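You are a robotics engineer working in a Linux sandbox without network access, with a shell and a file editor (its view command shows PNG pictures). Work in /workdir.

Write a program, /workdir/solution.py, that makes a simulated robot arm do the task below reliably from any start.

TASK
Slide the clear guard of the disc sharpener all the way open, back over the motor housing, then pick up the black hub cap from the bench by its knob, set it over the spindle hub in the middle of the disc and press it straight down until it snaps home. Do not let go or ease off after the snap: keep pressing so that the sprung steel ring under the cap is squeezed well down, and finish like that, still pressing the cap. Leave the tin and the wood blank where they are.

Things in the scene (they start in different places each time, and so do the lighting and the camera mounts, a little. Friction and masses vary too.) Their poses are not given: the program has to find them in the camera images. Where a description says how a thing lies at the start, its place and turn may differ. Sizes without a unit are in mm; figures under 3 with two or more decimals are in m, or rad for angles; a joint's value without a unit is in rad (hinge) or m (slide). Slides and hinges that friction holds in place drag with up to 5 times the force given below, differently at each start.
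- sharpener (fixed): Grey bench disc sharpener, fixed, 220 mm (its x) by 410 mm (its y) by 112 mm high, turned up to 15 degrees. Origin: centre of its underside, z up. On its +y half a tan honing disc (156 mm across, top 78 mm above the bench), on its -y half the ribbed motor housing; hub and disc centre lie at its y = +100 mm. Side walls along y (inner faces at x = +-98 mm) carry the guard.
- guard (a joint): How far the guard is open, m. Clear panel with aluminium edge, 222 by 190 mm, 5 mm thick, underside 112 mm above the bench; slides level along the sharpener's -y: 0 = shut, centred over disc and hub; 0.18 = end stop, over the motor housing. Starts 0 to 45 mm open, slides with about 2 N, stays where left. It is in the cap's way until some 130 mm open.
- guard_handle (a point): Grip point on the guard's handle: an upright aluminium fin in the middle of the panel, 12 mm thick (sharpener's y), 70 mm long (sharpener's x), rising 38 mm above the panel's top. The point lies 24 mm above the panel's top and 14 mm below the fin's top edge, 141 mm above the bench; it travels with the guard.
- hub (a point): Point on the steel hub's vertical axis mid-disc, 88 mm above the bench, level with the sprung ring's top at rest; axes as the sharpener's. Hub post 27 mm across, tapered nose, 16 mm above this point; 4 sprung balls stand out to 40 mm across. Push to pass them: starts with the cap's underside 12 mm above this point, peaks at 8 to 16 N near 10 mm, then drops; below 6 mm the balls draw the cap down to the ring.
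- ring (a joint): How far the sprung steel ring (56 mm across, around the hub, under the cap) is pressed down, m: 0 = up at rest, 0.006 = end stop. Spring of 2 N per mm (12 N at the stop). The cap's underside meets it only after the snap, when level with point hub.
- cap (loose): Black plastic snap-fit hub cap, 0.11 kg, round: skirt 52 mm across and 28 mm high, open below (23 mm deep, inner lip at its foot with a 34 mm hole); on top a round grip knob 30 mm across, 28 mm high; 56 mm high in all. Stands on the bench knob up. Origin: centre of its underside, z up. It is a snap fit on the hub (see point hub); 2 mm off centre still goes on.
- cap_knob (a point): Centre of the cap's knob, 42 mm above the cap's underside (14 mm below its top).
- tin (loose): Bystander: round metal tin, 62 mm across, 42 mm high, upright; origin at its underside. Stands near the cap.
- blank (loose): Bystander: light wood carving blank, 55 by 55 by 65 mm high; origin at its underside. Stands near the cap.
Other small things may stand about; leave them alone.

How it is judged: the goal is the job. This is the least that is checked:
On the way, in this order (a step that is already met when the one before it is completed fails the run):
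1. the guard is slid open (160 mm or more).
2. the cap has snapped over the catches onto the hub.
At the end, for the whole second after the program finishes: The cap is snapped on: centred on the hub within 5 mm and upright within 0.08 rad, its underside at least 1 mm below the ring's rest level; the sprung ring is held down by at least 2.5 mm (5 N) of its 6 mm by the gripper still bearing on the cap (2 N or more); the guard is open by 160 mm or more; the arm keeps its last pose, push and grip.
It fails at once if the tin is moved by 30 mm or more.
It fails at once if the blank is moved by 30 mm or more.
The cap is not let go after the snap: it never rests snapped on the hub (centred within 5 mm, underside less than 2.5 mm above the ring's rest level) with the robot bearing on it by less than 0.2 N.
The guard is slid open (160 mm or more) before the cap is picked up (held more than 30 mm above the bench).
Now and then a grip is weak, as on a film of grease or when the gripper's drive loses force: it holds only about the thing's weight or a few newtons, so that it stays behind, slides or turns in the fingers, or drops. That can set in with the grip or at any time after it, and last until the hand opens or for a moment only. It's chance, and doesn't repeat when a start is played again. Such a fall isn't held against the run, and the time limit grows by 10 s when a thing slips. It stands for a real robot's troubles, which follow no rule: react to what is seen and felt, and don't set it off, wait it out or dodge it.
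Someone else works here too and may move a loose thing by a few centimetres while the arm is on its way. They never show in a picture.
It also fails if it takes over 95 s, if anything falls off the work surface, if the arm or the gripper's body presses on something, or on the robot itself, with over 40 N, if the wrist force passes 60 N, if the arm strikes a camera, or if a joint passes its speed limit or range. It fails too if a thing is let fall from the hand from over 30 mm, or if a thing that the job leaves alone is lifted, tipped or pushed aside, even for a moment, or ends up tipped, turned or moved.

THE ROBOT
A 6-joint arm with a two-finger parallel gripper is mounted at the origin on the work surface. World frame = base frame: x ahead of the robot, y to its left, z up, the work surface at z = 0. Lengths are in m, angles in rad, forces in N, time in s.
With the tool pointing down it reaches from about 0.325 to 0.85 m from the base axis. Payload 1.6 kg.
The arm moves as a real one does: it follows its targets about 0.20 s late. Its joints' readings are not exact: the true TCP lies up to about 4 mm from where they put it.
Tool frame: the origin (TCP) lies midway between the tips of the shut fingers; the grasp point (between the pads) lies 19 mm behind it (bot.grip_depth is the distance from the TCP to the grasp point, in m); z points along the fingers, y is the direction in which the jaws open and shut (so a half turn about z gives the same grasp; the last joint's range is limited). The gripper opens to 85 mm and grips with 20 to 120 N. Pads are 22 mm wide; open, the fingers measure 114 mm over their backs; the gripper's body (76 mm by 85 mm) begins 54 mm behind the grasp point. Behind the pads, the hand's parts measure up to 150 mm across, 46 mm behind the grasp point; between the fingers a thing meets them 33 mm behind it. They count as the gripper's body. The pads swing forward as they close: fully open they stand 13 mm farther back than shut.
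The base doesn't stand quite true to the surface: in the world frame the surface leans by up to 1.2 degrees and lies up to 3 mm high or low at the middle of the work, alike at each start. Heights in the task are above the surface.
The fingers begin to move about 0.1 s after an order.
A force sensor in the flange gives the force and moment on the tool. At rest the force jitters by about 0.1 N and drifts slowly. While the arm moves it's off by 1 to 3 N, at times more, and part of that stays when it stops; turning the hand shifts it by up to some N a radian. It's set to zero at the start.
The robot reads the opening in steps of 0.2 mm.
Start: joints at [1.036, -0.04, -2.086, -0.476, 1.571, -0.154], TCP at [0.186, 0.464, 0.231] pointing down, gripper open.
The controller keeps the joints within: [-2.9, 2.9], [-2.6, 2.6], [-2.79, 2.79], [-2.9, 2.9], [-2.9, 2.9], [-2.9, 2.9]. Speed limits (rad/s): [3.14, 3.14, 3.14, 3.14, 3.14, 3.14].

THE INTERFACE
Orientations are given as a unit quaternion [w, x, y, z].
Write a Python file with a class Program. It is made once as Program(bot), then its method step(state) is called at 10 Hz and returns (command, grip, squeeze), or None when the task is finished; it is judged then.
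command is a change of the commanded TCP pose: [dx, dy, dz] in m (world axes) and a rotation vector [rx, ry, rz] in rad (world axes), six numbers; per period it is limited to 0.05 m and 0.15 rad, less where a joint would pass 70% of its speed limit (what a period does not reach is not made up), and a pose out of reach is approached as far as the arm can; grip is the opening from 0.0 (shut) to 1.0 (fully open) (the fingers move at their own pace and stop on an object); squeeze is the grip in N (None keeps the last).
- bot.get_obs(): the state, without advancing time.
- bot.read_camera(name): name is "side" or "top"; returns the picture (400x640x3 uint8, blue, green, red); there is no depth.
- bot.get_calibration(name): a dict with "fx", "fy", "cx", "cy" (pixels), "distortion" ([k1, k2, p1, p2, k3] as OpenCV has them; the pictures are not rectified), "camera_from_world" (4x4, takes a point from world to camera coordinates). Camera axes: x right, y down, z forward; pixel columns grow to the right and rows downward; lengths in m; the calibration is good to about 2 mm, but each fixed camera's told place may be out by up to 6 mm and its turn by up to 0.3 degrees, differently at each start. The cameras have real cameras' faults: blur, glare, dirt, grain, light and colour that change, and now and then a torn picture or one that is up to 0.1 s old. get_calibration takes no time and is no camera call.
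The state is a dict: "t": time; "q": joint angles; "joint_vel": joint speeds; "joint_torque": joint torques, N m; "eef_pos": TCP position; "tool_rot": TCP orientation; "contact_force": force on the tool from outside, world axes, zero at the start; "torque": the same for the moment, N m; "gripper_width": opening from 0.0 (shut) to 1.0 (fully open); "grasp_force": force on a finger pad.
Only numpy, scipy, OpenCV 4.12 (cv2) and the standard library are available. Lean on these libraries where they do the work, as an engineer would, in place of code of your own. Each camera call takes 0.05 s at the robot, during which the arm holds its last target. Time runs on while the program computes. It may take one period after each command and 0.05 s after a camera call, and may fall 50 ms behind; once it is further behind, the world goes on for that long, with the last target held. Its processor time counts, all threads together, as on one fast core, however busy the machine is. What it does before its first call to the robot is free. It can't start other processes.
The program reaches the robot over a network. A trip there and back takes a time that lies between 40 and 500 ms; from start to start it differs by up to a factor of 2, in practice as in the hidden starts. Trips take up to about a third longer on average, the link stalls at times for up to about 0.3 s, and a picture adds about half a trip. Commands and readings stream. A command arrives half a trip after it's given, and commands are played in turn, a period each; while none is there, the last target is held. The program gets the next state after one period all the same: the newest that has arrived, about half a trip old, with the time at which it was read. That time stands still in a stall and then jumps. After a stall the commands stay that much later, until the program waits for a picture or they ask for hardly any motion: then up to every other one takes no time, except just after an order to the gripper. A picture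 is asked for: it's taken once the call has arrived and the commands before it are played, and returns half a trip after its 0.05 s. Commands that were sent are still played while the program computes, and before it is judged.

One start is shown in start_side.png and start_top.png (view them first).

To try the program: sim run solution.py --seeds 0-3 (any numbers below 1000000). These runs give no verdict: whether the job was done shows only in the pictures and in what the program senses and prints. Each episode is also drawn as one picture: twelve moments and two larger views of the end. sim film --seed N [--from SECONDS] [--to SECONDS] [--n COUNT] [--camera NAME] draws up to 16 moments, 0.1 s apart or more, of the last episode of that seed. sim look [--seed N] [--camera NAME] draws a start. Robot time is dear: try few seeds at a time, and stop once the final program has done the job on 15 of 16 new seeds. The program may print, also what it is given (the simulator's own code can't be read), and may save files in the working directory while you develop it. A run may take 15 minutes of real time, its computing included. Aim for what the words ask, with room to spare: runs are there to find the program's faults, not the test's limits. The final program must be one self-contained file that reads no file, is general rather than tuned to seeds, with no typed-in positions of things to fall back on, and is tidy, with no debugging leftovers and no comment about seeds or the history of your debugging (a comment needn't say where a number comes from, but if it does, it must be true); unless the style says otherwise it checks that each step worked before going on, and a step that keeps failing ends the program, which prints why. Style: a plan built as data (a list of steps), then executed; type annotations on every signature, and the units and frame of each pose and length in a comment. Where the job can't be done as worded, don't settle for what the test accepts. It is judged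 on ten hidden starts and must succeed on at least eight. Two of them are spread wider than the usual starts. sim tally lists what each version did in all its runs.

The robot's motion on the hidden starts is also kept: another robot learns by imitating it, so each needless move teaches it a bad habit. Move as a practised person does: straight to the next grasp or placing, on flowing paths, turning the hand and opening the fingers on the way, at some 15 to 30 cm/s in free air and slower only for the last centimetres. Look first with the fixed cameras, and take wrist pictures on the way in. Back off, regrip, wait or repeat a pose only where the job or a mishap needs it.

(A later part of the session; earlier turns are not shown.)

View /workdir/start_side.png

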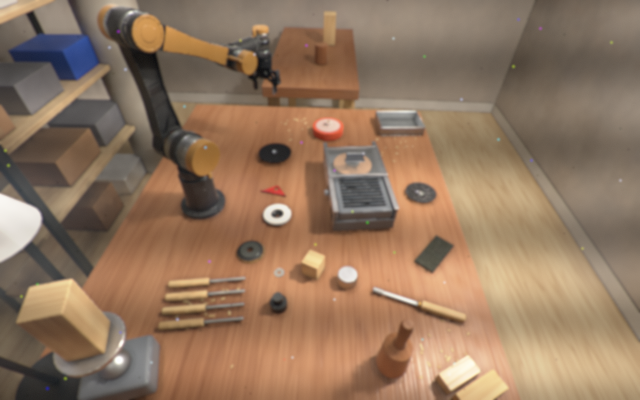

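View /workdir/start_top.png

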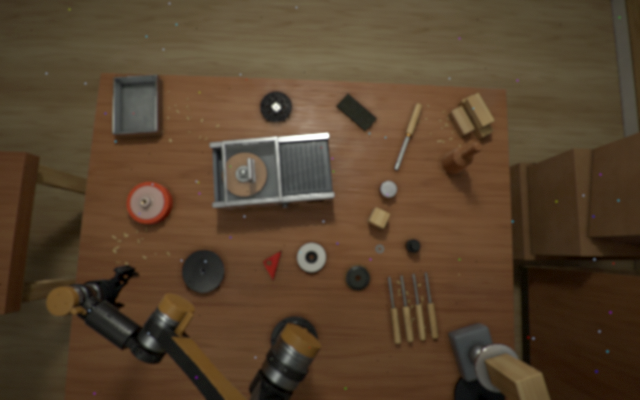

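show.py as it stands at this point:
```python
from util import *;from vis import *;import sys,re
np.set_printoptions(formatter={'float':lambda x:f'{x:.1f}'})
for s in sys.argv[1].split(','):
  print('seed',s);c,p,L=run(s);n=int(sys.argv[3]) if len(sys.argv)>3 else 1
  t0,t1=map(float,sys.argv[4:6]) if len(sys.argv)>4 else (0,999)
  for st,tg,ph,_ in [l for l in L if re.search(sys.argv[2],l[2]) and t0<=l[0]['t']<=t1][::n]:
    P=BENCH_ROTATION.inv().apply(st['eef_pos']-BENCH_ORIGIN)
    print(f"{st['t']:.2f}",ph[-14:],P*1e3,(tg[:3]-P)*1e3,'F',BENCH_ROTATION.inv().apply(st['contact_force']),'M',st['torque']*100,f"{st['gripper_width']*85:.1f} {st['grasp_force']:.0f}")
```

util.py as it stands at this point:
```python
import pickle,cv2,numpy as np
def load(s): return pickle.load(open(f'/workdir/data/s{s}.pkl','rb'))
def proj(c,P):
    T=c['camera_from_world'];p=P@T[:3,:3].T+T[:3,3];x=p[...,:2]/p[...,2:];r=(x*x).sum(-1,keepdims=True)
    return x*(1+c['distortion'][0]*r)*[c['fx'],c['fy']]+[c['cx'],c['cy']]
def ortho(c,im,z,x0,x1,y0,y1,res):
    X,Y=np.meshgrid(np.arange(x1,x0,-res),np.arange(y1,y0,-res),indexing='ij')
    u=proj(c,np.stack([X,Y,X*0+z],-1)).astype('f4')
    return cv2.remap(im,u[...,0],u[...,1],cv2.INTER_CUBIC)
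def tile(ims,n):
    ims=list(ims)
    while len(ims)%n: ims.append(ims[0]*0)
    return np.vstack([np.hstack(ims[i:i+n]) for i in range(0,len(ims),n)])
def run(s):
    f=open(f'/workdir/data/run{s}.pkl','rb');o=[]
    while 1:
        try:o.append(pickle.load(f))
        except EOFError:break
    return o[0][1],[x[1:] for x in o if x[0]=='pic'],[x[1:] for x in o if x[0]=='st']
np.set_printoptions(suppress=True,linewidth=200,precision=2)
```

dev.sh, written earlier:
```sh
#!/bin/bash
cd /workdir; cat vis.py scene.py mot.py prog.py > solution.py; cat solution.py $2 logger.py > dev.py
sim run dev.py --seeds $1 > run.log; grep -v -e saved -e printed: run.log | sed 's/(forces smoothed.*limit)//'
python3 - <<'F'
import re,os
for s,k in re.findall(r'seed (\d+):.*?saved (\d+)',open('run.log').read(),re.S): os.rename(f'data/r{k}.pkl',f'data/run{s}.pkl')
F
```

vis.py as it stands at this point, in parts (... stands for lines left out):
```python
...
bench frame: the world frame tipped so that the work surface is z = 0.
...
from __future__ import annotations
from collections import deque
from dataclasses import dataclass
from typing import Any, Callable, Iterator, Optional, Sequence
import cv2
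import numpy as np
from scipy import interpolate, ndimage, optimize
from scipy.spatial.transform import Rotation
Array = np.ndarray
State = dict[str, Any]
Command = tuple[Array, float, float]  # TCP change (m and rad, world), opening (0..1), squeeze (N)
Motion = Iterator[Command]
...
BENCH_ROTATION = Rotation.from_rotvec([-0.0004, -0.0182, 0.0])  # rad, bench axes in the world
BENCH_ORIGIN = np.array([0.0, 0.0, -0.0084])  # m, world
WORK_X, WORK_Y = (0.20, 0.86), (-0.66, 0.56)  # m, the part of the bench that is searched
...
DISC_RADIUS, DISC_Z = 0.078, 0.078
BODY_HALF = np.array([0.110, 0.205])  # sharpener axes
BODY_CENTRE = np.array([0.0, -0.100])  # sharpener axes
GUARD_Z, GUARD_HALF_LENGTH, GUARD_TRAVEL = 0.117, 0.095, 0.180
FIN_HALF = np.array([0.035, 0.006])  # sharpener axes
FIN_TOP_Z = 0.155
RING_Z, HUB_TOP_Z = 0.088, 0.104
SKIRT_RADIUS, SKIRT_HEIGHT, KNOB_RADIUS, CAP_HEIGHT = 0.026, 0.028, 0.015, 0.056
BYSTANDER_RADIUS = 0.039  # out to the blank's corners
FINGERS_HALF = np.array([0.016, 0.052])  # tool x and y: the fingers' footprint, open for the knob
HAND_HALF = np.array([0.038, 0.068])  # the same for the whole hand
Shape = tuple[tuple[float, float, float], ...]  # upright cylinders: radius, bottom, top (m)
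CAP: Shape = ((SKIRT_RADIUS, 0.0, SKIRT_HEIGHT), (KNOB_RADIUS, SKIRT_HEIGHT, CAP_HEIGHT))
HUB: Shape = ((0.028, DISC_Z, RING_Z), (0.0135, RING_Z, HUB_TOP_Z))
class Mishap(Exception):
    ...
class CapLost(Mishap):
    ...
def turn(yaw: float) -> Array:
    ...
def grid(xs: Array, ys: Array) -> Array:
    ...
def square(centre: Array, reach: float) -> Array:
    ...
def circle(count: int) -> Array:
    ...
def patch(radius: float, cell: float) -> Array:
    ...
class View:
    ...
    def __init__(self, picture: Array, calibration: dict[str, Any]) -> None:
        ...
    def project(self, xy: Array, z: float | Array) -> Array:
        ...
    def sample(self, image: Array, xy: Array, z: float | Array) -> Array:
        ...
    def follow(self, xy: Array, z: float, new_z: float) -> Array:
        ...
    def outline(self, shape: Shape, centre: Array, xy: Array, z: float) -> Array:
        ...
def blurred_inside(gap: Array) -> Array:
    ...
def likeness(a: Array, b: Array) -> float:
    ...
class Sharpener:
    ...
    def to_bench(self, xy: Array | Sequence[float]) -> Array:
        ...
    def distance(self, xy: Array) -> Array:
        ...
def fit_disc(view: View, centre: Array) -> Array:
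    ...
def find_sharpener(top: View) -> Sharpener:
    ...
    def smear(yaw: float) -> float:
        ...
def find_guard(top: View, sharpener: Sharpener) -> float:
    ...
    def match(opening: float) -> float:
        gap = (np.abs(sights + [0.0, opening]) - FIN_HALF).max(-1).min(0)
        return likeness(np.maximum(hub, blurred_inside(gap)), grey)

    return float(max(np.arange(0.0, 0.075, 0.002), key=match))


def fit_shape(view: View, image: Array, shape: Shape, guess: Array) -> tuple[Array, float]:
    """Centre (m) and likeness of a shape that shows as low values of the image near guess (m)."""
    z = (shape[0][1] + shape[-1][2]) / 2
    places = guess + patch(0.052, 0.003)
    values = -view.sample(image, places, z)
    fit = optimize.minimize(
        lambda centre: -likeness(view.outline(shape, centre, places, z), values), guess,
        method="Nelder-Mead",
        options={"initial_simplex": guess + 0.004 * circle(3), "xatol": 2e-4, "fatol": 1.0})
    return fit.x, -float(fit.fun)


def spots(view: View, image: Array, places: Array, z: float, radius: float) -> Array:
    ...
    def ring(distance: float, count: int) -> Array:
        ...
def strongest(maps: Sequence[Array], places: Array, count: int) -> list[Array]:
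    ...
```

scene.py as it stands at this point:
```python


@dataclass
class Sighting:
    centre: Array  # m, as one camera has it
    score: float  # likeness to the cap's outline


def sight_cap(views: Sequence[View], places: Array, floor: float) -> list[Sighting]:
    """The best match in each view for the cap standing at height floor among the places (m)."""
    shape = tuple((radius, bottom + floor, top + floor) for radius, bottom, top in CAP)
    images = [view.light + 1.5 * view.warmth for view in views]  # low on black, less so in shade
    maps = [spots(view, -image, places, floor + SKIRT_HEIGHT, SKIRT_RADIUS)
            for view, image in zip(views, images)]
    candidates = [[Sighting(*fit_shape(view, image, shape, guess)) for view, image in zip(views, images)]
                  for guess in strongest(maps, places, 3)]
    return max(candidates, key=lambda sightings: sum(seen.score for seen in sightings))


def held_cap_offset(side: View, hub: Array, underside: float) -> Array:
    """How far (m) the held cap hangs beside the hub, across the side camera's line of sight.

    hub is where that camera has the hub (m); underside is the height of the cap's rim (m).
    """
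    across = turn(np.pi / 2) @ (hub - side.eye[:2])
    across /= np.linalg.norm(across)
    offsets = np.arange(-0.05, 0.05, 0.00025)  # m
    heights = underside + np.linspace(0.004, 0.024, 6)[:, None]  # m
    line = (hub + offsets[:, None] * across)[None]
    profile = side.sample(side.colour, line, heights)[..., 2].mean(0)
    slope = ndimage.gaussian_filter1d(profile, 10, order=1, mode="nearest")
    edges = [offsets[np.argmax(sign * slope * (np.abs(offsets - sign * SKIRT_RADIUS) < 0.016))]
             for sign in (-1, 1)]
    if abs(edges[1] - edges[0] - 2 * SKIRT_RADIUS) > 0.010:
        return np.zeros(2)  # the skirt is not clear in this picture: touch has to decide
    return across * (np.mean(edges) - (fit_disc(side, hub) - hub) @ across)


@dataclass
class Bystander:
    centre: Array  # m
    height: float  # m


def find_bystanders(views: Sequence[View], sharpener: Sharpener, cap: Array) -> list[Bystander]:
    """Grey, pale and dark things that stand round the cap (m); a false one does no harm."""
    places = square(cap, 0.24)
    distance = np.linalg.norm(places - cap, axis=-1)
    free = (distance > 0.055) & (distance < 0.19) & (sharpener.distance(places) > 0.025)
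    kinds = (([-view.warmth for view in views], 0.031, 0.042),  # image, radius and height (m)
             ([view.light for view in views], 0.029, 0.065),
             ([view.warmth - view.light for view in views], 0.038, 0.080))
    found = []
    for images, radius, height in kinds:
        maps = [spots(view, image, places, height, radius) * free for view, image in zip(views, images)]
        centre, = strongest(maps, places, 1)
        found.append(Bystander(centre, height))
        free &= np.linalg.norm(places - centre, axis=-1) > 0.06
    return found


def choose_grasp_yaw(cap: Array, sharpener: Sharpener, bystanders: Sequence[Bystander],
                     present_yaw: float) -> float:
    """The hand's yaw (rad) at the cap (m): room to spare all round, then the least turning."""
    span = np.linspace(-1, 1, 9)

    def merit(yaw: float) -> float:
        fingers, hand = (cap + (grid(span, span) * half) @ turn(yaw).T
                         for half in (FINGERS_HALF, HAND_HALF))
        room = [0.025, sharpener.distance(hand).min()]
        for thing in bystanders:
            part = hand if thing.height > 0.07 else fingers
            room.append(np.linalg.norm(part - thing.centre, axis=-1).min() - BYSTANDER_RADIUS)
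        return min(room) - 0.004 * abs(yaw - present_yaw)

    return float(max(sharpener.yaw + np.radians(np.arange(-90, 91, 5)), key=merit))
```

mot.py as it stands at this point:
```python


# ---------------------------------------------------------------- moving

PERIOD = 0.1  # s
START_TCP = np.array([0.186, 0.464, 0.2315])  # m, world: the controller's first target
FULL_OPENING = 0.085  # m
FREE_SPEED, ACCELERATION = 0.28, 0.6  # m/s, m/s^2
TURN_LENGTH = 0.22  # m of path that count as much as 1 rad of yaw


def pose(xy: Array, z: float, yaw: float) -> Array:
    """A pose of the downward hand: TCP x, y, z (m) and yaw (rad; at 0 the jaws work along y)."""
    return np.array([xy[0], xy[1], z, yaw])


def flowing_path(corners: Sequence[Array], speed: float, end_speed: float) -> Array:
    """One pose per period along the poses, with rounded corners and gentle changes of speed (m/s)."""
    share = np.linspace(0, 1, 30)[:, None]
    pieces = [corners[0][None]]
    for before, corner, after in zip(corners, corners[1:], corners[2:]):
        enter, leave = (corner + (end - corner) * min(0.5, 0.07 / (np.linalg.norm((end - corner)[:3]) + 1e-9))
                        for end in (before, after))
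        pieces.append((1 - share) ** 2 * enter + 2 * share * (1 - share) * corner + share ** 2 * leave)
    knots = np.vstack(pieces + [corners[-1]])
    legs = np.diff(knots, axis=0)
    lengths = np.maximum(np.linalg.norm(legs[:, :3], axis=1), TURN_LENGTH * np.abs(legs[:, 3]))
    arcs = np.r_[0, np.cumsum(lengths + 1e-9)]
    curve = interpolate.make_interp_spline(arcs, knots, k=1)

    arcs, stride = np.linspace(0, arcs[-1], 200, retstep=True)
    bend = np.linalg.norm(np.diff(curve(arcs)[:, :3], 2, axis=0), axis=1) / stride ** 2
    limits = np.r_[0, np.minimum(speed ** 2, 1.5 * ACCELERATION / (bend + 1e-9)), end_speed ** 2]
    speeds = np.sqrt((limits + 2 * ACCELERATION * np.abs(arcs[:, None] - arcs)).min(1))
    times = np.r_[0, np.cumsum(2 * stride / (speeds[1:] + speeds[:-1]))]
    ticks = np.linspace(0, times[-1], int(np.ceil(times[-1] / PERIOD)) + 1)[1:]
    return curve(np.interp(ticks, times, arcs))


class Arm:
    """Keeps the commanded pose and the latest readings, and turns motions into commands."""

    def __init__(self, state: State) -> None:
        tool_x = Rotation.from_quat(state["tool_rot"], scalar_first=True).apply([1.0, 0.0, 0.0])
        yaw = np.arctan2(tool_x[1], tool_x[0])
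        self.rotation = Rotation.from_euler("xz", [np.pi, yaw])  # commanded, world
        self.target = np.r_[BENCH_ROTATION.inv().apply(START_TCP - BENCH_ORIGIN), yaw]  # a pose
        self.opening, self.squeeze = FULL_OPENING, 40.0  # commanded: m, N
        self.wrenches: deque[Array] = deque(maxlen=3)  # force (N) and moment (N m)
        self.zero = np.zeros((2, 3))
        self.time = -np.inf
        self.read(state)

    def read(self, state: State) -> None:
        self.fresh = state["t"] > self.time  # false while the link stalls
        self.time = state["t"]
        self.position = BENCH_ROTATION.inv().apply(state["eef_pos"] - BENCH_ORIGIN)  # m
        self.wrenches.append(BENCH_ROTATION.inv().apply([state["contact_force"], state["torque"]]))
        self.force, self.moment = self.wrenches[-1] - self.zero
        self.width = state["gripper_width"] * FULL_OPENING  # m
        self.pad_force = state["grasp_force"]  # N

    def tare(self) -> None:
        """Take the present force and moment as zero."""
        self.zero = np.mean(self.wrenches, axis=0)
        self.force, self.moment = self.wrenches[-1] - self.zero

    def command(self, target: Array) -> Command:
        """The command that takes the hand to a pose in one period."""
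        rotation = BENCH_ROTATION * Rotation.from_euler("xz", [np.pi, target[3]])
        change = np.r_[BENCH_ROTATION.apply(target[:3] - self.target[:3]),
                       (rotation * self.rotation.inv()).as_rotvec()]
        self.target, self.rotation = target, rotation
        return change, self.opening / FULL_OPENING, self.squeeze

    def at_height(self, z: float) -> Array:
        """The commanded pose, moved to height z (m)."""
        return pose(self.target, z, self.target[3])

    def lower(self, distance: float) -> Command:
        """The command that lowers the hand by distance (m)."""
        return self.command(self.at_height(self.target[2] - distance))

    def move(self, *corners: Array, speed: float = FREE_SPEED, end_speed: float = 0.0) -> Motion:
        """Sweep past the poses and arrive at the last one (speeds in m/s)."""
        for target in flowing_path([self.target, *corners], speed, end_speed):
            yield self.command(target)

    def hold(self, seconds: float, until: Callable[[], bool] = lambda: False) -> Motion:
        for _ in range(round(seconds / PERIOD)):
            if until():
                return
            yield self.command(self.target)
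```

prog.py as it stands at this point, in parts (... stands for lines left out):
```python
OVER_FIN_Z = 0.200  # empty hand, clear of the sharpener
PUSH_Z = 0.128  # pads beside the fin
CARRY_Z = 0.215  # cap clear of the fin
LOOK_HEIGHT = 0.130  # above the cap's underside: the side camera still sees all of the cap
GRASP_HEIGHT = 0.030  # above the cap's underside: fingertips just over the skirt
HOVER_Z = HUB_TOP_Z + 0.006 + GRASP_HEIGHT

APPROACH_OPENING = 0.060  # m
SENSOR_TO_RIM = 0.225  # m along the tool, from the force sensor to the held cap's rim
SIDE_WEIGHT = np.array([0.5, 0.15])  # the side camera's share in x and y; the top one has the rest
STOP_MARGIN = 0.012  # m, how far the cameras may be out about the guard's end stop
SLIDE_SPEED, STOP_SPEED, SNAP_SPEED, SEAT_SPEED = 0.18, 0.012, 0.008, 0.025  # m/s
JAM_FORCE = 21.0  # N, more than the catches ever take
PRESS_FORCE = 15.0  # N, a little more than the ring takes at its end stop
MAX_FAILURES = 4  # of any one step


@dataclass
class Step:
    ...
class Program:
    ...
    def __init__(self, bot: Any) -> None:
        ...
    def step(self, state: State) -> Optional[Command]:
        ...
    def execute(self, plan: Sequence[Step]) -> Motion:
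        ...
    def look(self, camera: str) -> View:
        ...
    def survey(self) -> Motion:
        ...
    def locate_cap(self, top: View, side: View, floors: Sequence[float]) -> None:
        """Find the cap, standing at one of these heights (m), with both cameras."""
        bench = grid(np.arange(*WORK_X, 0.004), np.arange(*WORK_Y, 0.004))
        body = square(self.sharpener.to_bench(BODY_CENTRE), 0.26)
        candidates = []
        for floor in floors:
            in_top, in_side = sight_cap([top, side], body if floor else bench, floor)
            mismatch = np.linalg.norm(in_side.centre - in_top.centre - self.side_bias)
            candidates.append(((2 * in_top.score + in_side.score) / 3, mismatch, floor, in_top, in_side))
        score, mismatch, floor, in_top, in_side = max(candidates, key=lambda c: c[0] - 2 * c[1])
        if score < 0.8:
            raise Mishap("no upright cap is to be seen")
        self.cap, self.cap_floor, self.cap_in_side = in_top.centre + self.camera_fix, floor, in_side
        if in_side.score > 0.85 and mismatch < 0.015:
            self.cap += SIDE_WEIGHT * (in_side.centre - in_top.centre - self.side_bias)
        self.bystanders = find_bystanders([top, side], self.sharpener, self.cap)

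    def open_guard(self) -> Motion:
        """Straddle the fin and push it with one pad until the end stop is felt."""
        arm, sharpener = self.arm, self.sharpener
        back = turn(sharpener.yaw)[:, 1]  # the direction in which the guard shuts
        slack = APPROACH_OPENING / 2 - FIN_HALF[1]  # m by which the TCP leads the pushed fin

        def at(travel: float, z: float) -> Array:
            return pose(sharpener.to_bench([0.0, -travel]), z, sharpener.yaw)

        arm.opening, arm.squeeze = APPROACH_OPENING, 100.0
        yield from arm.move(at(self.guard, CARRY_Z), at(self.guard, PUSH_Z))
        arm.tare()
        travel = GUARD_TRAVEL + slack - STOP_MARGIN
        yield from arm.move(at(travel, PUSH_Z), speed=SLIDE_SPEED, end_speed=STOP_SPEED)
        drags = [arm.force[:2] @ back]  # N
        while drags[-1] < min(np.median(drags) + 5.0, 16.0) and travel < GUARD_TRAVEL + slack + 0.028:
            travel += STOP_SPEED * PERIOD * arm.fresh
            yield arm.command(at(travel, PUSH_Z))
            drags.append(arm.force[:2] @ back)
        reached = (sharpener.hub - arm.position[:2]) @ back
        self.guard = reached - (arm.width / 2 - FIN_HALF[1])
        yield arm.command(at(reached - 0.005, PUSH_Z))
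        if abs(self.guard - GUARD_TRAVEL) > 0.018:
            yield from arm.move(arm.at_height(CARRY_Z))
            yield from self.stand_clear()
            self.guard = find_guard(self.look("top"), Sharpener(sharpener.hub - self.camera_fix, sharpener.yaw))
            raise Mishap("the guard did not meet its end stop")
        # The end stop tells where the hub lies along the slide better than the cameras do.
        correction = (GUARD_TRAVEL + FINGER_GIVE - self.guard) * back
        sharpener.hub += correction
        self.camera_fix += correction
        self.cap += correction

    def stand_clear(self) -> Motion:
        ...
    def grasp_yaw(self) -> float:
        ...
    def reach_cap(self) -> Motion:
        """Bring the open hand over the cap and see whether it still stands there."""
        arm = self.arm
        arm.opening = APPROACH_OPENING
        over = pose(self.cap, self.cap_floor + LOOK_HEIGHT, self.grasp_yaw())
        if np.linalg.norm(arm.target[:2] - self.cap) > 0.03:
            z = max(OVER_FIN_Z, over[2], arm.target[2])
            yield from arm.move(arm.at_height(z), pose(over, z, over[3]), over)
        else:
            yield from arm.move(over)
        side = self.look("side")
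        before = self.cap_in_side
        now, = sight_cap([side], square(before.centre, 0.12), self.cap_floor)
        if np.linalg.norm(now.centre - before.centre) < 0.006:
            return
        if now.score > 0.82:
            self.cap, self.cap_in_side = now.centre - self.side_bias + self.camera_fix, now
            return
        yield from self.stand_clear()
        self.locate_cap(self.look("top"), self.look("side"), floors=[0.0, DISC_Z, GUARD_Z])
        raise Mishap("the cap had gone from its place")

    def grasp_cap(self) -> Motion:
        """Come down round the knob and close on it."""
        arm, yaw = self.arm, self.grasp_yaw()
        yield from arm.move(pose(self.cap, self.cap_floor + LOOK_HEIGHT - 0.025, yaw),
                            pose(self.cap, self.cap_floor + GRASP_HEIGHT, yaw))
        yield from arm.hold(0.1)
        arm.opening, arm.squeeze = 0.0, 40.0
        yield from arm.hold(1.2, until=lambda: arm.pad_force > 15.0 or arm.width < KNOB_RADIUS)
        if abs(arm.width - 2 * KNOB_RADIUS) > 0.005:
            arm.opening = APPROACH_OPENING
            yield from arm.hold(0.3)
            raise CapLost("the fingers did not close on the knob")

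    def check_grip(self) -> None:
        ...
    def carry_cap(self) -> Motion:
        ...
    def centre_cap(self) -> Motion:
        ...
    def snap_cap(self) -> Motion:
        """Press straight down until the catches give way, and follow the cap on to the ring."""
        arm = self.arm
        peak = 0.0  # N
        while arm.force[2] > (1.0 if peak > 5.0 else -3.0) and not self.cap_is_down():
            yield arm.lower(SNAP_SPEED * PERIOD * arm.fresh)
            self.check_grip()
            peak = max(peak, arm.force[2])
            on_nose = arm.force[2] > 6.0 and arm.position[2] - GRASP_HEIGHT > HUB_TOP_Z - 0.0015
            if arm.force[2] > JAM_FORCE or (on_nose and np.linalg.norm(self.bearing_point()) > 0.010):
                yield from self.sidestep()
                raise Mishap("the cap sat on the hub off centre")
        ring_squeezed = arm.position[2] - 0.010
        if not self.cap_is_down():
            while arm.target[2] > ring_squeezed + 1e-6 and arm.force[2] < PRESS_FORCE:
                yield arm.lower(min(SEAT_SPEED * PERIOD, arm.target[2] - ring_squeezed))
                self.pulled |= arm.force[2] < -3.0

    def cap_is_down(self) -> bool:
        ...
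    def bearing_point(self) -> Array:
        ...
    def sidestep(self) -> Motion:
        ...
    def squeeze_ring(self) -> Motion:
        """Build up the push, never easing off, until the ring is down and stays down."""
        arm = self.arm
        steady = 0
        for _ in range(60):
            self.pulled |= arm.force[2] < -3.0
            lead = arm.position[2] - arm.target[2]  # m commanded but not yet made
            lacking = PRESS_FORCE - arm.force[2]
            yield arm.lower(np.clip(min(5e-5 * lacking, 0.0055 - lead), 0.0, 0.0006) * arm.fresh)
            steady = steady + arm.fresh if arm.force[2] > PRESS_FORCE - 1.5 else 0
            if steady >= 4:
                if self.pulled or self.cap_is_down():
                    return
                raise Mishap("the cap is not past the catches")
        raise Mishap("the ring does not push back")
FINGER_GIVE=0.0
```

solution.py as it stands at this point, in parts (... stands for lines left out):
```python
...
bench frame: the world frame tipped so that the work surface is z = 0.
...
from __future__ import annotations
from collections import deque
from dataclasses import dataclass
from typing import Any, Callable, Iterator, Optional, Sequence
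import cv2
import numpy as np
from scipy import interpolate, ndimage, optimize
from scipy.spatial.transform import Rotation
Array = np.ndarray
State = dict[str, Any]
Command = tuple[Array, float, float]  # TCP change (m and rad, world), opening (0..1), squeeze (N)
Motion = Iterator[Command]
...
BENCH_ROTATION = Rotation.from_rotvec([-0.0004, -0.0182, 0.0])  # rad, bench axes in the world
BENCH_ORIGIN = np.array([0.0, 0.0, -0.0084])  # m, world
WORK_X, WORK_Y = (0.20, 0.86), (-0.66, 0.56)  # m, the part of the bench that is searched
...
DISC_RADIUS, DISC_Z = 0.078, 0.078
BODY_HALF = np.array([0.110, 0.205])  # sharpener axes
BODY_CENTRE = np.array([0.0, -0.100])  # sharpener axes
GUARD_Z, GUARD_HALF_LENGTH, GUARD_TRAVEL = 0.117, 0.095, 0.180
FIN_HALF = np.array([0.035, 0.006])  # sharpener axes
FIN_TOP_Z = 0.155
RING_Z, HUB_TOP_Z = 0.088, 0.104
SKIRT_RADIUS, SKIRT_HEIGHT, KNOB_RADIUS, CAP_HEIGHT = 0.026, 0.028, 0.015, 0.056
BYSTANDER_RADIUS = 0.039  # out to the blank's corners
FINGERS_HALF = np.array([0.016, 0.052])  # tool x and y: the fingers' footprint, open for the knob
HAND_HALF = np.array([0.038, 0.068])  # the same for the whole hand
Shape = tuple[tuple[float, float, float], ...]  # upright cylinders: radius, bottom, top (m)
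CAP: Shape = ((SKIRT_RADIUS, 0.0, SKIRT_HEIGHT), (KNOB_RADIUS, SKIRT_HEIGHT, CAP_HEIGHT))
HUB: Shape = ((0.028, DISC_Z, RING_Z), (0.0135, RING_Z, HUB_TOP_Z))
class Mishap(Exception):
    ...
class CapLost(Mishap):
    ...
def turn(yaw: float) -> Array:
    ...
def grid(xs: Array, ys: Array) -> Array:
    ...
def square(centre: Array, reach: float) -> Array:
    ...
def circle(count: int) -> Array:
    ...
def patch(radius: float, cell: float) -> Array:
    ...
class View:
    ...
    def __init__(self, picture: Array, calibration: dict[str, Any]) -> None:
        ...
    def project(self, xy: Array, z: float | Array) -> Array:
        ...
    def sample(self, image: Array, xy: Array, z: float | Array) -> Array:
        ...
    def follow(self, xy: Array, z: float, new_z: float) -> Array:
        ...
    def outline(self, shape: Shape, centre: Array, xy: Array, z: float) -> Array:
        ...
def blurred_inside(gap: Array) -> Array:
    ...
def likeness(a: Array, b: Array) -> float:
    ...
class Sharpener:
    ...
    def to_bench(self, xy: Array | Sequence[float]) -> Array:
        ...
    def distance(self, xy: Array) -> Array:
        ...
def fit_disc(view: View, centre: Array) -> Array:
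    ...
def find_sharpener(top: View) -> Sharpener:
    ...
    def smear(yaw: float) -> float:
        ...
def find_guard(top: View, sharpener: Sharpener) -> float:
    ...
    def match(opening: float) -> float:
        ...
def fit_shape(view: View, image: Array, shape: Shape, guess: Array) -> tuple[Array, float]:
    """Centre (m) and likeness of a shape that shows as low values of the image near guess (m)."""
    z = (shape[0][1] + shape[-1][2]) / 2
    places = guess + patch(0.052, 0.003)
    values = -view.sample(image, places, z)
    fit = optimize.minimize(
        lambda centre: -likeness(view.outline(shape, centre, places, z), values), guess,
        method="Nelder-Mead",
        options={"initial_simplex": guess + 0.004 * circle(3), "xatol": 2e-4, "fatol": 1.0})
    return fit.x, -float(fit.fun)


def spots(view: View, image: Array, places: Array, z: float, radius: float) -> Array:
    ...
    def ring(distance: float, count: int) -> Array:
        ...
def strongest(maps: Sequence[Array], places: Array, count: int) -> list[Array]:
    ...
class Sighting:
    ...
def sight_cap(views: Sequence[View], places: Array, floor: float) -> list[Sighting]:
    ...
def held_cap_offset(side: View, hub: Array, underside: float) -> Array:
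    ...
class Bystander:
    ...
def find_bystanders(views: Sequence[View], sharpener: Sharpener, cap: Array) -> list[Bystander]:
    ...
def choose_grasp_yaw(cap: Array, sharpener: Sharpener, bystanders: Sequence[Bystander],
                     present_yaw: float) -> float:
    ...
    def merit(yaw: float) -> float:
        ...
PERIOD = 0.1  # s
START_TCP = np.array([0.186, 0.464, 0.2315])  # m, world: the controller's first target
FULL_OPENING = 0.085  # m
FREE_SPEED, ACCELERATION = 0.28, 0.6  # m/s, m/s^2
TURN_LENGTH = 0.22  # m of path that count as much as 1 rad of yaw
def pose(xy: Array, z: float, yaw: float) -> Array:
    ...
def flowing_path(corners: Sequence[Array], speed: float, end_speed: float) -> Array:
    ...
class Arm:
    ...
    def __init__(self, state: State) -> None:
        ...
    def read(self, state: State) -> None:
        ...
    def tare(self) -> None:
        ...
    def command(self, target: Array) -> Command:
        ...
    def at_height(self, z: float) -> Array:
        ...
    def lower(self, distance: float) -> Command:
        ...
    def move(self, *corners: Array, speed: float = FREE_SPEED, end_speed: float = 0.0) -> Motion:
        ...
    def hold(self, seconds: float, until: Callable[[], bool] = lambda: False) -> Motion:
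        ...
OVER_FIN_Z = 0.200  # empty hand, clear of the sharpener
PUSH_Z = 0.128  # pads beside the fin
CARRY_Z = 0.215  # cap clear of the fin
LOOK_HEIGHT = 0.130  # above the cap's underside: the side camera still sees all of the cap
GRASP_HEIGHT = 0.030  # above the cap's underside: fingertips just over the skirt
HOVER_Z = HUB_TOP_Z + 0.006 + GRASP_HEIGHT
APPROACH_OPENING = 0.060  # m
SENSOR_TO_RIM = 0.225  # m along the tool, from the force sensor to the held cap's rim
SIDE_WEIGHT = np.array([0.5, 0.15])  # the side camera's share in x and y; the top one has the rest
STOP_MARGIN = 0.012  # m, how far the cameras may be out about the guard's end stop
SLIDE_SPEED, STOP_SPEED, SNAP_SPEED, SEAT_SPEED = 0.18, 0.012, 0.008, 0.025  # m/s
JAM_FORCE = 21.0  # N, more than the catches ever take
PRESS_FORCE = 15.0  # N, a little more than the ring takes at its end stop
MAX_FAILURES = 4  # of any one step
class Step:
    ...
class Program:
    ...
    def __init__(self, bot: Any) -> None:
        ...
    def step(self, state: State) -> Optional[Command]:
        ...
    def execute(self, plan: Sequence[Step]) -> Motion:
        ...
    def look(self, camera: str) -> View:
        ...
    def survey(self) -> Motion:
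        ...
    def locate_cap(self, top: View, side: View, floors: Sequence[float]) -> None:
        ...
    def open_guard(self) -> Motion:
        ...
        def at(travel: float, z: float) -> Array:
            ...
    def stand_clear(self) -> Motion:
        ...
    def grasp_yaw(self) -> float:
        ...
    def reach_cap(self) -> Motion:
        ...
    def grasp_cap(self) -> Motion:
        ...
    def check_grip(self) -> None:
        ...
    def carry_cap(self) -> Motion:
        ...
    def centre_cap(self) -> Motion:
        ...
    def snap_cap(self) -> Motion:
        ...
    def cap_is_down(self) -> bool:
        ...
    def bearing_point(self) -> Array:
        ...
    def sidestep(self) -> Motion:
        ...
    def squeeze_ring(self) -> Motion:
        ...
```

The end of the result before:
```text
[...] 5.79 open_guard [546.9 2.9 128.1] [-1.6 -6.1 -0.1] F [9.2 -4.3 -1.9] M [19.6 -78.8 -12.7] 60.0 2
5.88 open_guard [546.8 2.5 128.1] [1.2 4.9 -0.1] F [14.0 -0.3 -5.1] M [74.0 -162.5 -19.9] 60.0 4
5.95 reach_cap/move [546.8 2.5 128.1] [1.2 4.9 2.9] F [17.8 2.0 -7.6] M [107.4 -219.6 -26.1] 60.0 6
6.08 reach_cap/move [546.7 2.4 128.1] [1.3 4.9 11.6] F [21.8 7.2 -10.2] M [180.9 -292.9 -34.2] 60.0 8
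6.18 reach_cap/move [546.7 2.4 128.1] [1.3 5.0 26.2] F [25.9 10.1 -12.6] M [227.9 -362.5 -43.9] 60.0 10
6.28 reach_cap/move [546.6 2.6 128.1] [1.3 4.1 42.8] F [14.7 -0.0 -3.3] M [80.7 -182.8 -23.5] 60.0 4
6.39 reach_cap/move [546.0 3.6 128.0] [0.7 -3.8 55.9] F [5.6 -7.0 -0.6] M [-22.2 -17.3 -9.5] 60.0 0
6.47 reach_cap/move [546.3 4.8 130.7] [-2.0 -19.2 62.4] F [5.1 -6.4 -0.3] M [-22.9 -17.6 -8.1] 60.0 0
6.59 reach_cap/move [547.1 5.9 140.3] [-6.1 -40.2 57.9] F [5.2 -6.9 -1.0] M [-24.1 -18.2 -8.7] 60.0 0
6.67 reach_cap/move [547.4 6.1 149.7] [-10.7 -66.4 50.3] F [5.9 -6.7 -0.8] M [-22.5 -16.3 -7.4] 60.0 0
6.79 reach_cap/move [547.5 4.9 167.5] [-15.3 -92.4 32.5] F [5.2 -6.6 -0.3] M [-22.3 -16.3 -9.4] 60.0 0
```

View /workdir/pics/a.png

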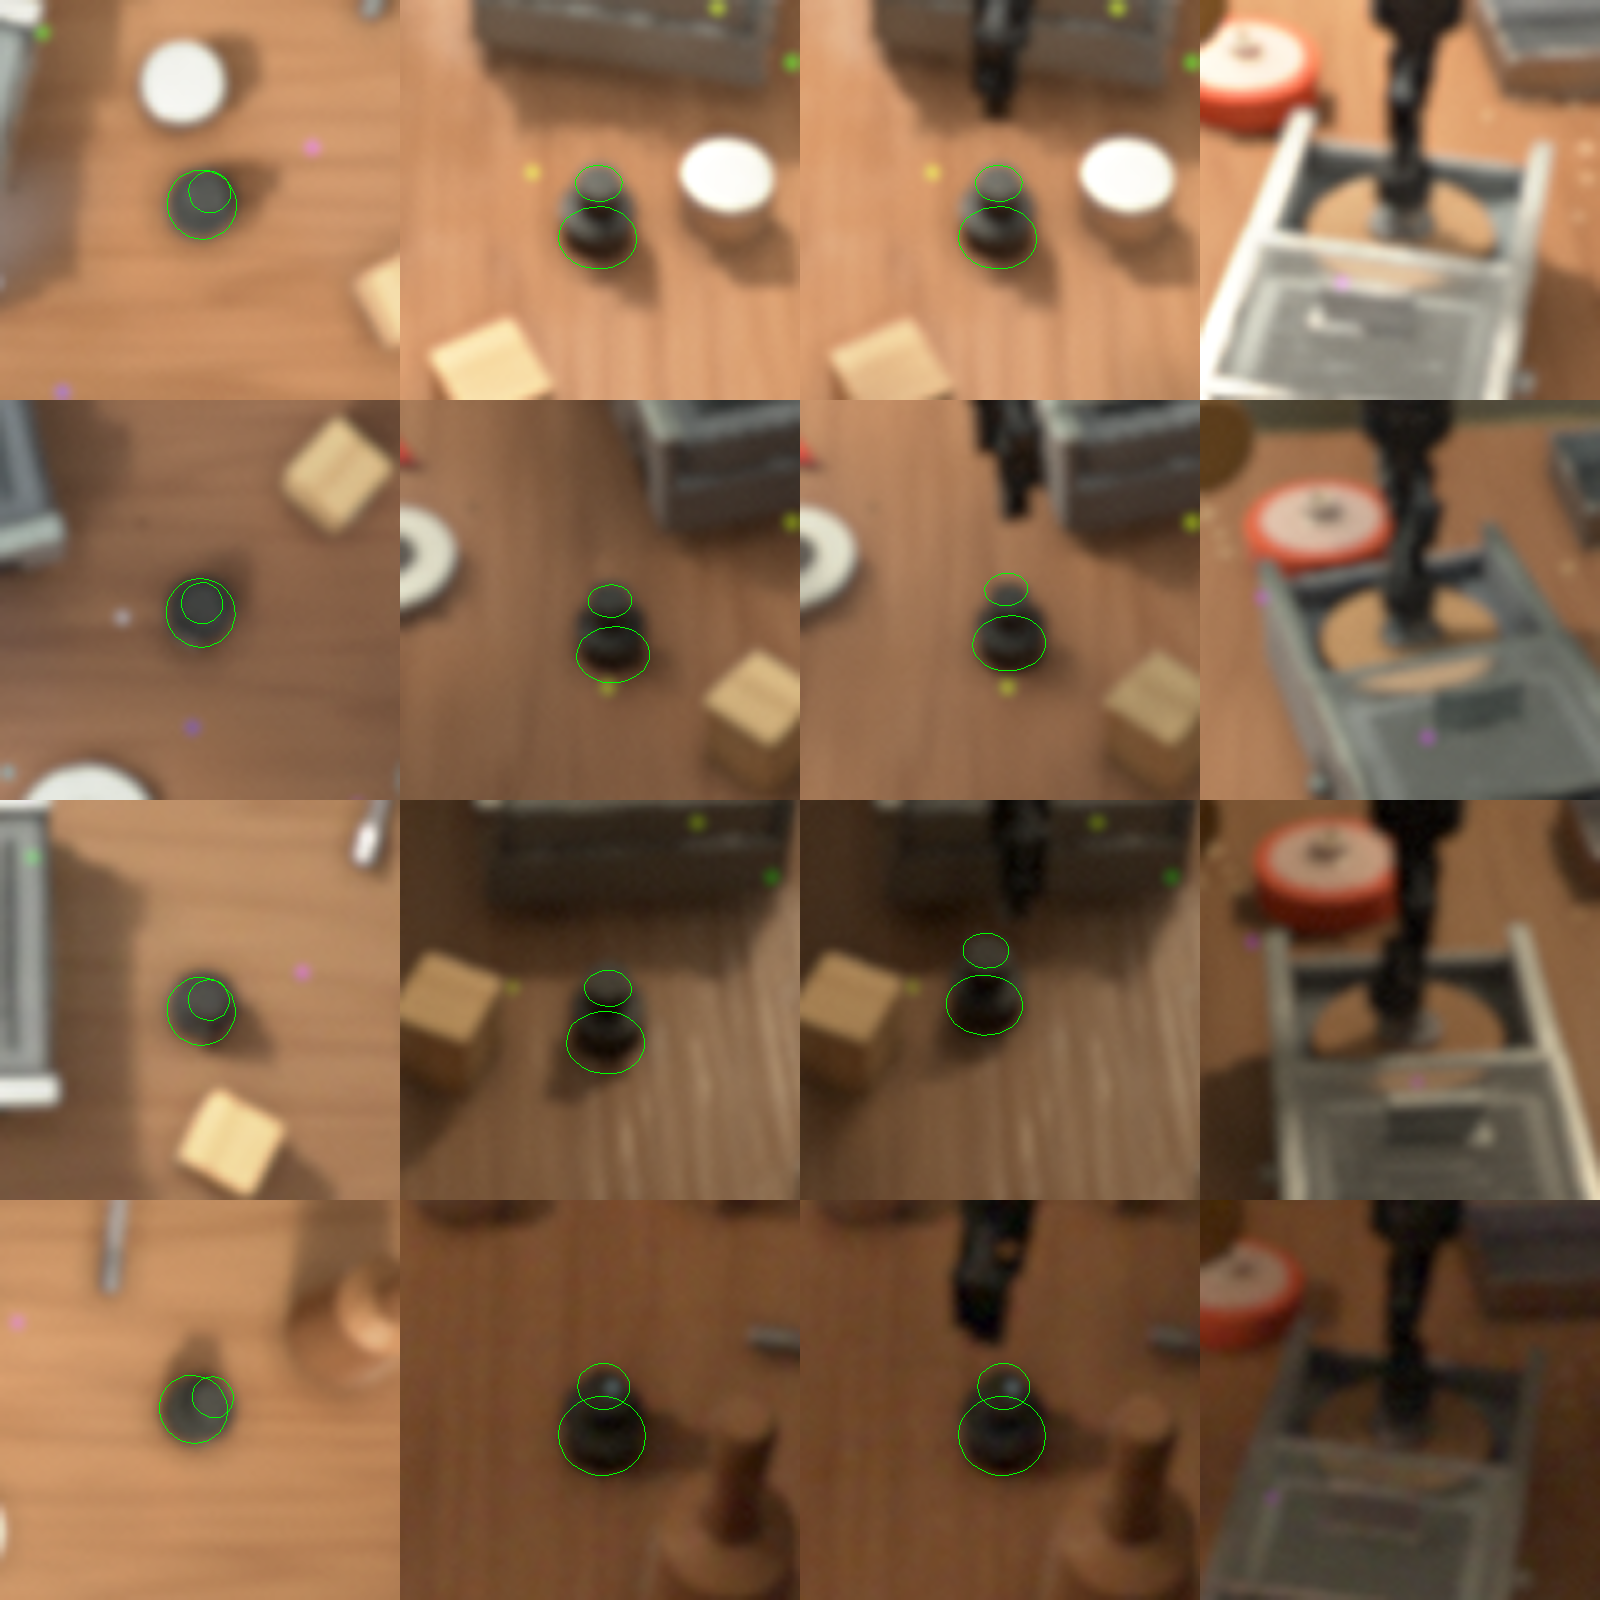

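```bash
cd /workdir; python3 show.py 4 carry 3 | cut -c1-200 | tail -12; cat > t2.py <<'E'
from util import *;from solution import *
def fit(view,feat,guess):
    z=.028
    for _ in range(2):
        places=guess+patch(.052,.003);L=view.sample(view.light,places,z);W=view.sample(view.warmth,places,z)
        n=lambda a:(np.percentile(a,70)-a)/(np.percentile(a,70)-np.percentile(a,5))
        v=feat(L,W,n)
        f=optimize.minimize(lambda c:-likeness(view.outline(CAP,c,places,z),v),guess,method='Nelder-Mead',options={"initial_simplex": guess + 0.004 * circle(3), "xatol": 2e-4, "fatol": 1.0});guess=f.x
    return f.x,-f.fun
r=lambda a,l,h:np.clip((a-l)/(h-l),0,1)
F={'L':lambda L,W,n:-L,'L+.5W':lambda L,W,n:-L-.5*W,'L+W':lambda L,W,n:-L-W,'L+1.5W':lambda L,W,n:-L-1.5*W,
'max':lambda L,W,n:np.maximum(r(n(L),.4,.8),r(n(W),.2,.7)),'max2':lambda L,W,n:np.maximum(r(n(L),.5,.85),r(n(W),.25,.7)),
'max3':lambda L,W,n:np.maximum(r(n(L+.5*W),.35,.75),r(n(W),.3,.7)),
'clip':lambda L,W,n:r(n(L+W),.25,.65)}
D=[]
for s in range(20):
    d=load(s);V=[View(d['img'][n][0],d['cal'][n]) for n in('top','side')];h=find_sharpener(V[0]).hub
    D.append((V,fit_disc(V[1],h)-h,sight_cap(V,grid(np.arange(*WORK_X,.004),np.arange(*WORK_Y,.004)),0)))
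ref=None
for k in ['max']+list(F):
    f=F[k];R=[[fit(v,f,c.centre) for v,c in zip(V,C)] for V,b,C in D];X=np.array([[x[0] for x in y] for y in R]);S=np.array([[x[1] for x in y] for y in R])
    if ref is None: ref=X;continue
    e=(X[:,1]-X[:,0]-np.array([d[1] for d in D]))*1e3
    print(k,e.mean(0),e.std(0),'score',S.mean(0),S.min(0),'vs max top',((X-ref)*1e3)[:,0].mean(0),((X-ref)*1e3)[:,0].std(0))
    o=[]
    for s in range(5):
        c,p,L=run(s);v=View(p[2][1],c['side']);g,=sight_cap([v],square(X[s,1],.12),0);d=(fit(v,f,g.centre)[0]-X[s,1])*1e3;o.append((d.round(1),round(float(np.linalg.norm(d)),1)))
    print('    ',o)
E
python3 t2.py
```

```text
10.74 carry_cap [494.5 -434.0 30.5] [0.3 0.6 47.1] F [-0.5 4.7 5.5] M [15.1 16.3 -3.6] 28.6 40
11.04 carry_cap [494.0 -431.1 49.3] [0.9 -1.4 110.5] F [0.7 5.2 -2.0] M [14.6 -2.7 -4.5] 28.6 40
11.34 carry_cap [495.2 -431.3 116.1] [6.7 38.0 94.9] F [0.0 4.6 -1.5] M [12.1 -0.3 -4.6] 28.6 40
11.64 carry_cap [496.6 -417.1 187.4] [19.7 105.0 27.6] F [1.2 3.9 -2.5] M [11.6 1.5 -3.5] 28.6 40
11.93 carry_cap [508.9 -355.2 212.9] [22.0 125.5 2.1] F [0.6 4.0 0.2] M [10.0 -2.1 -4.5] 28.6 40
12.23 carry_cap [524.4 -271.7 214.2] [21.2 124.3 0.8] F [1.2 5.5 -1.8] M [23.7 -8.9 -3.9] 28.6 40
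12.53 carry_cap [538.4 -191.8 214.3] [21.9 126.7 0.7] F [0.7 3.5 -1.4] M [12.3 -0.6 -3.9] 28.6 40
12.84 carry_cap [553.6 -105.0 214.2] [21.3 122.3 0.8] F [0.9 4.3 -0.8] M [12.0 0.2 -5.7] 28.8 33
13.12 carry_cap [566.2 -27.2 214.6] [23.3 126.8 0.4] F [0.9 4.3 -1.8] M [12.7 -1.0 -4.3] 28.8 33
13.44 carry_cap [581.6 59.1 214.9] [22.5 122.8 -0.8] F [1.6 4.7 -0.2] M [12.0 -1.2 -4.1] 28.8 33
13.74 carry_cap [596.5 139.6 214.9] [16.3 90.8 -29.8] F [0.4 3.5 -1.2] M [9.2 -0.8 -4.0] 28.8 33
14.04 carry_cap [607.7 212.2 202.1] [5.1 19.1 -58.4] F [1.3 6.3 -0.4] M [19.6 -2.7 -3.2] 28.8 33
L [ 2.03 -6.87] [3.94 5.95] score [0.92 0.9 ] [0.86 0.78] vs max top [-0.87  1.21] [2.86 2.8 ]
     [(array([0.3, 0.5]), 0.6), (array([ 0.1, -1.2]), 1.2), (array([19.1, -8.1]), 20.8), (array([-12.6,  25.8]), 28.7), (array([-0.5,  0.4]), 0.6)]
L+.5W [ 1.68 -3.65] [3.19 5.57] score [0.95 0.91] [0.92 0.8 ] vs max top [-0.76  0.81] [1.43 1.24]
     [(array([0.1, 0.2]), 0.3), (array([ 0.3, -1.2]), 1.3), (array([18.9, -8.1]), 20.6), (array([-12.8,  27.2]), 30.1), (array([-0. ,  0.8]), 0.8)]
L+W [ 1.42 -1.43] [2.9  4.67] score [0.96 0.93] [0.93 0.82] vs max top [-0.63  0.61] [1.27 1.09]
     [(array([0.1, 0.1]), 0.1), (array([ 0.2, -1.4]), 1.4), (array([18.8, -8.8]), 20.8), (array([-12.6,  26.8]), 29.7), (array([-0.1,  1. ]), 1.0)]
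L+1.5W [1.29 0.04] [2.79 4.47] score [0.96 0.93] [0.93 0.83] vs max top [-0.55  0.46] [1.52 1.39]
     [(array([-0. , -0.1]), 0.1), (array([ 0.1, -1.3]), 1.3), (array([ 18.1, -10.1]), 20.7), (array([-12.5,  26.7]), 29.5), (array([0.2, 1.3]), 1.4)]
max [0.73 2.09] [3.16 4.76] score [0.94 0.93] [0.83 0.89] vs max top [0. 0.] [0. 0.]
     [(array([-0.1,  0.1]), 0.2), (array([-0.1, -0.7]), 0.7), (array([16.6, -8.5]), 18.7), (array([-13.2,  24. ]), 27.4), (array([ 0. , -0.5]), 0.5)]
max2 [0.64 2.56] [3.1  4.57] score [0.93 0.92] [0.85 0.88] vs max top [0.02 0.08] [0.45 0.51]
     [(array([0.1, 0. ]), 0.1), (array([-0.1, -0.7]), 0.7), (array([16.3, -8.4]), 18.4), (array([-13.3,  23.8]), 27.3), (array([ 0.1, -0.5]), 0.5)]
max3 [0.9  1.65] [2.66 4.49] score [0.94 0.92] [0.88 0.89] vs max top [-0.23  0.28] [0.81 0.68]
     [(array([-0.2, -0.1]), 0.2), (array([ 0.1, -0.8]), 0.8), (array([16.4, -9.1]), 18.8), (array([-12.9,  24.3]), 27.5), (array([ 0.2, -0. ]), 0.2)]
clip [ 1.47 -0.79] [2.9  4.39] score [0.96 0.91] [0.92 0.8 ] vs max top [-0.53  0.6 ] [1.43 1.22]
     [(array([ 0.2, -0. ]), 0.2), (array([ 0.1, -0.8]), 0.8), (array([18.6, -8.5]), 20.5), (array([-13.2,  24.7]), 28.0), (array([0.1, 0.7]), 0.7)]
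```

```bash
cd /workdir; python3 - <<'E'
s=open('vis.py').read()
a=s.index('def fit_shape');b=s.index('def spots')
s=s[:a]+'''def dip(values: Array, low: float, high: float) -> Array:
    """0..1 as the values sink from share low to share high of the patch's contrast."""
    darkest, ground = np.percentile(values, [5, 70])
    return np.interp((ground - values) / (ground - darkest + 1e-6), [low, high], [0.0, 1.0])


@dataclass
class Sighting:
    centre: Array  # m, as one camera has it
    score: float  # likeness to the cap's outline


def fit_cap(view: View, guess: Array, floor: float) -> Sighting:
    """Fit the outline of the cap, standing at height floor near guess (both m)."""
    shape = tuple((radius, bottom + floor, top + floor) for radius, bottom, top in CAP)
    z = floor + SKIRT_HEIGHT
    for _ in range(2):
        places = guess + patch(0.052, 0.003)
        light, warmth = view.sample(view.light, places, z), view.sample(view.warmth, places, z)
        # The cap is darker than any shadow, or grey where it shines.
        cover = np.maximum(dip(light + 0.5 * warmth, 0.35, 0.75), dip(warmth, 0.3, 0.7))
        fit = optimize.minimize(
            lambda centre: -likeness(view.outline(shape, centre, places, z), cover), guess,
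            method="Nelder-Mead",
            options={"initial_simplex": guess + 0.004 * circle(3), "xatol": 3e-4, "maxfev": 60})
        guess = fit.x
    return Sighting(fit.x, -float(fit.fun))


'''+s[b:]
open('vis.py','w').write(s)
s=open('scene.py').read()
s='\n\n'+s[s.index('def sight_cap'):]
a=s.index('    shape = ');b=s.index('    return max(cand')
s=s[:a]+'''    maps = [spots(view, -view.light - view.warmth, places, floor + SKIRT_HEIGHT, SKIRT_RADIUS)
            for view in views]
    candidates = [[fit_cap(view, guess, floor) for view in views] for guess in strongest(maps, places, 3)]
'''+s[b:]
open('scene.py','w').write(s)
s=open('mot.py').read()
a=s.index('    def lower');b=s.index('    def move')
s=s[:a]+'''    def press(self, distance: float) -> Command:
        """The command that lowers the hand by distance (m) while it gives way to side forces."""
        side_force = self.force[:2] - np.clip(self.force[:2], -2.0, 2.0)  # N
        give = np.clip(SIDE_GIVE * side_force, -0.0003, 0.0003) * self.fresh  # m
        return self.command(self.target + pose(give, -distance, 0.0))

'''+s[b:]
s=s.replace("TURN_LENGTH = 0","SIDE_GIVE = 4e-5  # m per N and period\nTURN_LENGTH = 0")
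open('mot.py','w').write(s)
s=open('prog.py').read()
s=s.replace("arm.lower(","arm.press(").replace("FINGER_GIVE=0.0\n","").replace(" + FINGER_GIVE","")
s=s.replace("np.median(drags) + 5.0","np.median(drags) + 4.0").replace("0.18, 0.012, 0.008","0.18, 0.011, 0.008").replace("LOOK_HEIGHT - 0.025","LOOK_HEIGHT - 0.005")
s=s.replace("ring_squeezed = arm.position[2] - 0.010","ring_squeezed = max(arm.position[2] - 0.013, RING_Z + GRASP_HEIGHT - 0.008)")
s=s.replace('''< 0.006:
            return
        if now.score > 0.82:
            self.cap, self.cap_in_side = now.centre - self.side_bias + self.camera_fix, now
''','''< 0.004:
            return
        if now.score > 0.82:
            self.cap, self.cap_in_side = now.centre + self.side_fix, now
''')
s=s.replace('''        if in_side.score > 0.85 and mismatch < 0.015:
            self.cap += SIDE_WEIGHT * (in_side.centre - in_top.centre - self.side_bias)
''','''        self.side_fix = self.camera_fix - self.side_bias
        if in_side.score > 0.85 and mismatch < 0.015:
            self.cap += SIDE_WEIGHT * (in_side.centre - in_top.centre - self.side_bias)
            self.side_fix = self.cap - in_side.centre
''').replace("        self.cap += correction","        self.side_fix += correction\n        self.cap += correction")
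open('prog.py','w').write(s)
E
cat > inj.py <<'E'

def held_cap_offset(side,hub,u,_f=held_cap_offset):
    print('seen',_f(side,hub,u));return np.zeros(2)
E
./dev.sh 5-14 inj.py | grep -v drawn
```

```text
seed 5: ran (21.33 s, 0.33 s of it while the program computed)
  peaks : {'wrist_N': 29.93, 'joint_speed': 0.23}
    seen [0. 0.]
    Done: the cap is snapped on and pressed with 15 N.
seed 6: ran (21.3 s, 0.32 s of it while the program computed)
  peaks : {'wrist_N': 26.77, 'joint_speed': 0.24}
    seen [-0.00164161  0.00015761]
    Done: the cap is snapped on and pressed with 16 N.
seed 7: ran (21.38 s, 0.38 s of it while the program computed)
  peaks : {'wrist_N': 32.59, 'joint_speed': 0.19}
    seen [ 0.00292587 -0.00033211]
    Done: the cap is snapped on and pressed with 15 N.
seed 8: ran (22.73 s, 0.29 s of it while the program computed)
  peaks : {'wrist_N': 36.67, 'joint_speed': 0.26}; upsets: ['cap was moved 16 mm at 9.1 s']
    seen [ 2.28705569e-04 -1.01418561e-05]
    Done: the cap is snapped on and pressed with 16 N.
seed 9: ran (23.47 s, 0.32 s of it while the program computed)
  peaks : {'wrist_N': 18.05, 'joint_speed': 0.35}; upsets: ['cap was moved 22 mm at 8.3 s']
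    11.3 s, carry cap: the cap slipped from the fingers
    seen [ 2.90219928e-04 -2.41509378e-05]
    Done: the cap is snapped on and pressed with 16 N.
seed 10: ran (23.69 s, 0.41 s of it while the program computed)
  peaks : {'wrist_N': 32.48, 'joint_speed': 0.26}
    11.7 s, carry cap: the cap slipped from the fingers
    seen [ 0.00198957 -0.00023318]
    Done: the cap is snapped on and pressed with 15 N.
seed 11: ran (20.27 s, 0.33 s of it while the program computed)
  peaks : {'wrist_N': 43.39, 'joint_speed': 0.27}
    seen [ 6.14333950e-04 -4.34972293e-05]
    Done: the cap is snapped on and pressed with 17 N.
seed 12: ran (20.23 s, 0.24 s of it while the program computed)
  peaks : {'wrist_N': 35.75, 'joint_speed': 0.24}
    seen [ 0.00223951 -0.00018802]
    16.7 s, snap cap: the cap sat on the hub off centre
    Done: the cap is snapped on and pressed with 16 N.
seed 13: ran (20.79 s, 0.29 s of it while the program computed)
  peaks : {'wrist_N': 37.87, 'joint_speed': 0.3}; upsets: ['cap was moved 32 mm at 8.1 s']
    seen [ 0.00272931 -0.00033604]
    Done: the cap is snapped on and pressed with 15 N.
seed 14: ran (20.55 s, 0.3 s of it while the program computed)
  peaks : {'wrist_N': 22.02, 'joint_speed': 0.2}
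    seen [ 0.00250783 -0.0002465 ]
    16.3 s, snap cap: the cap sat on the hub off centre
    Done: the cap is snapped on and pressed with 16 N.
10 run
```

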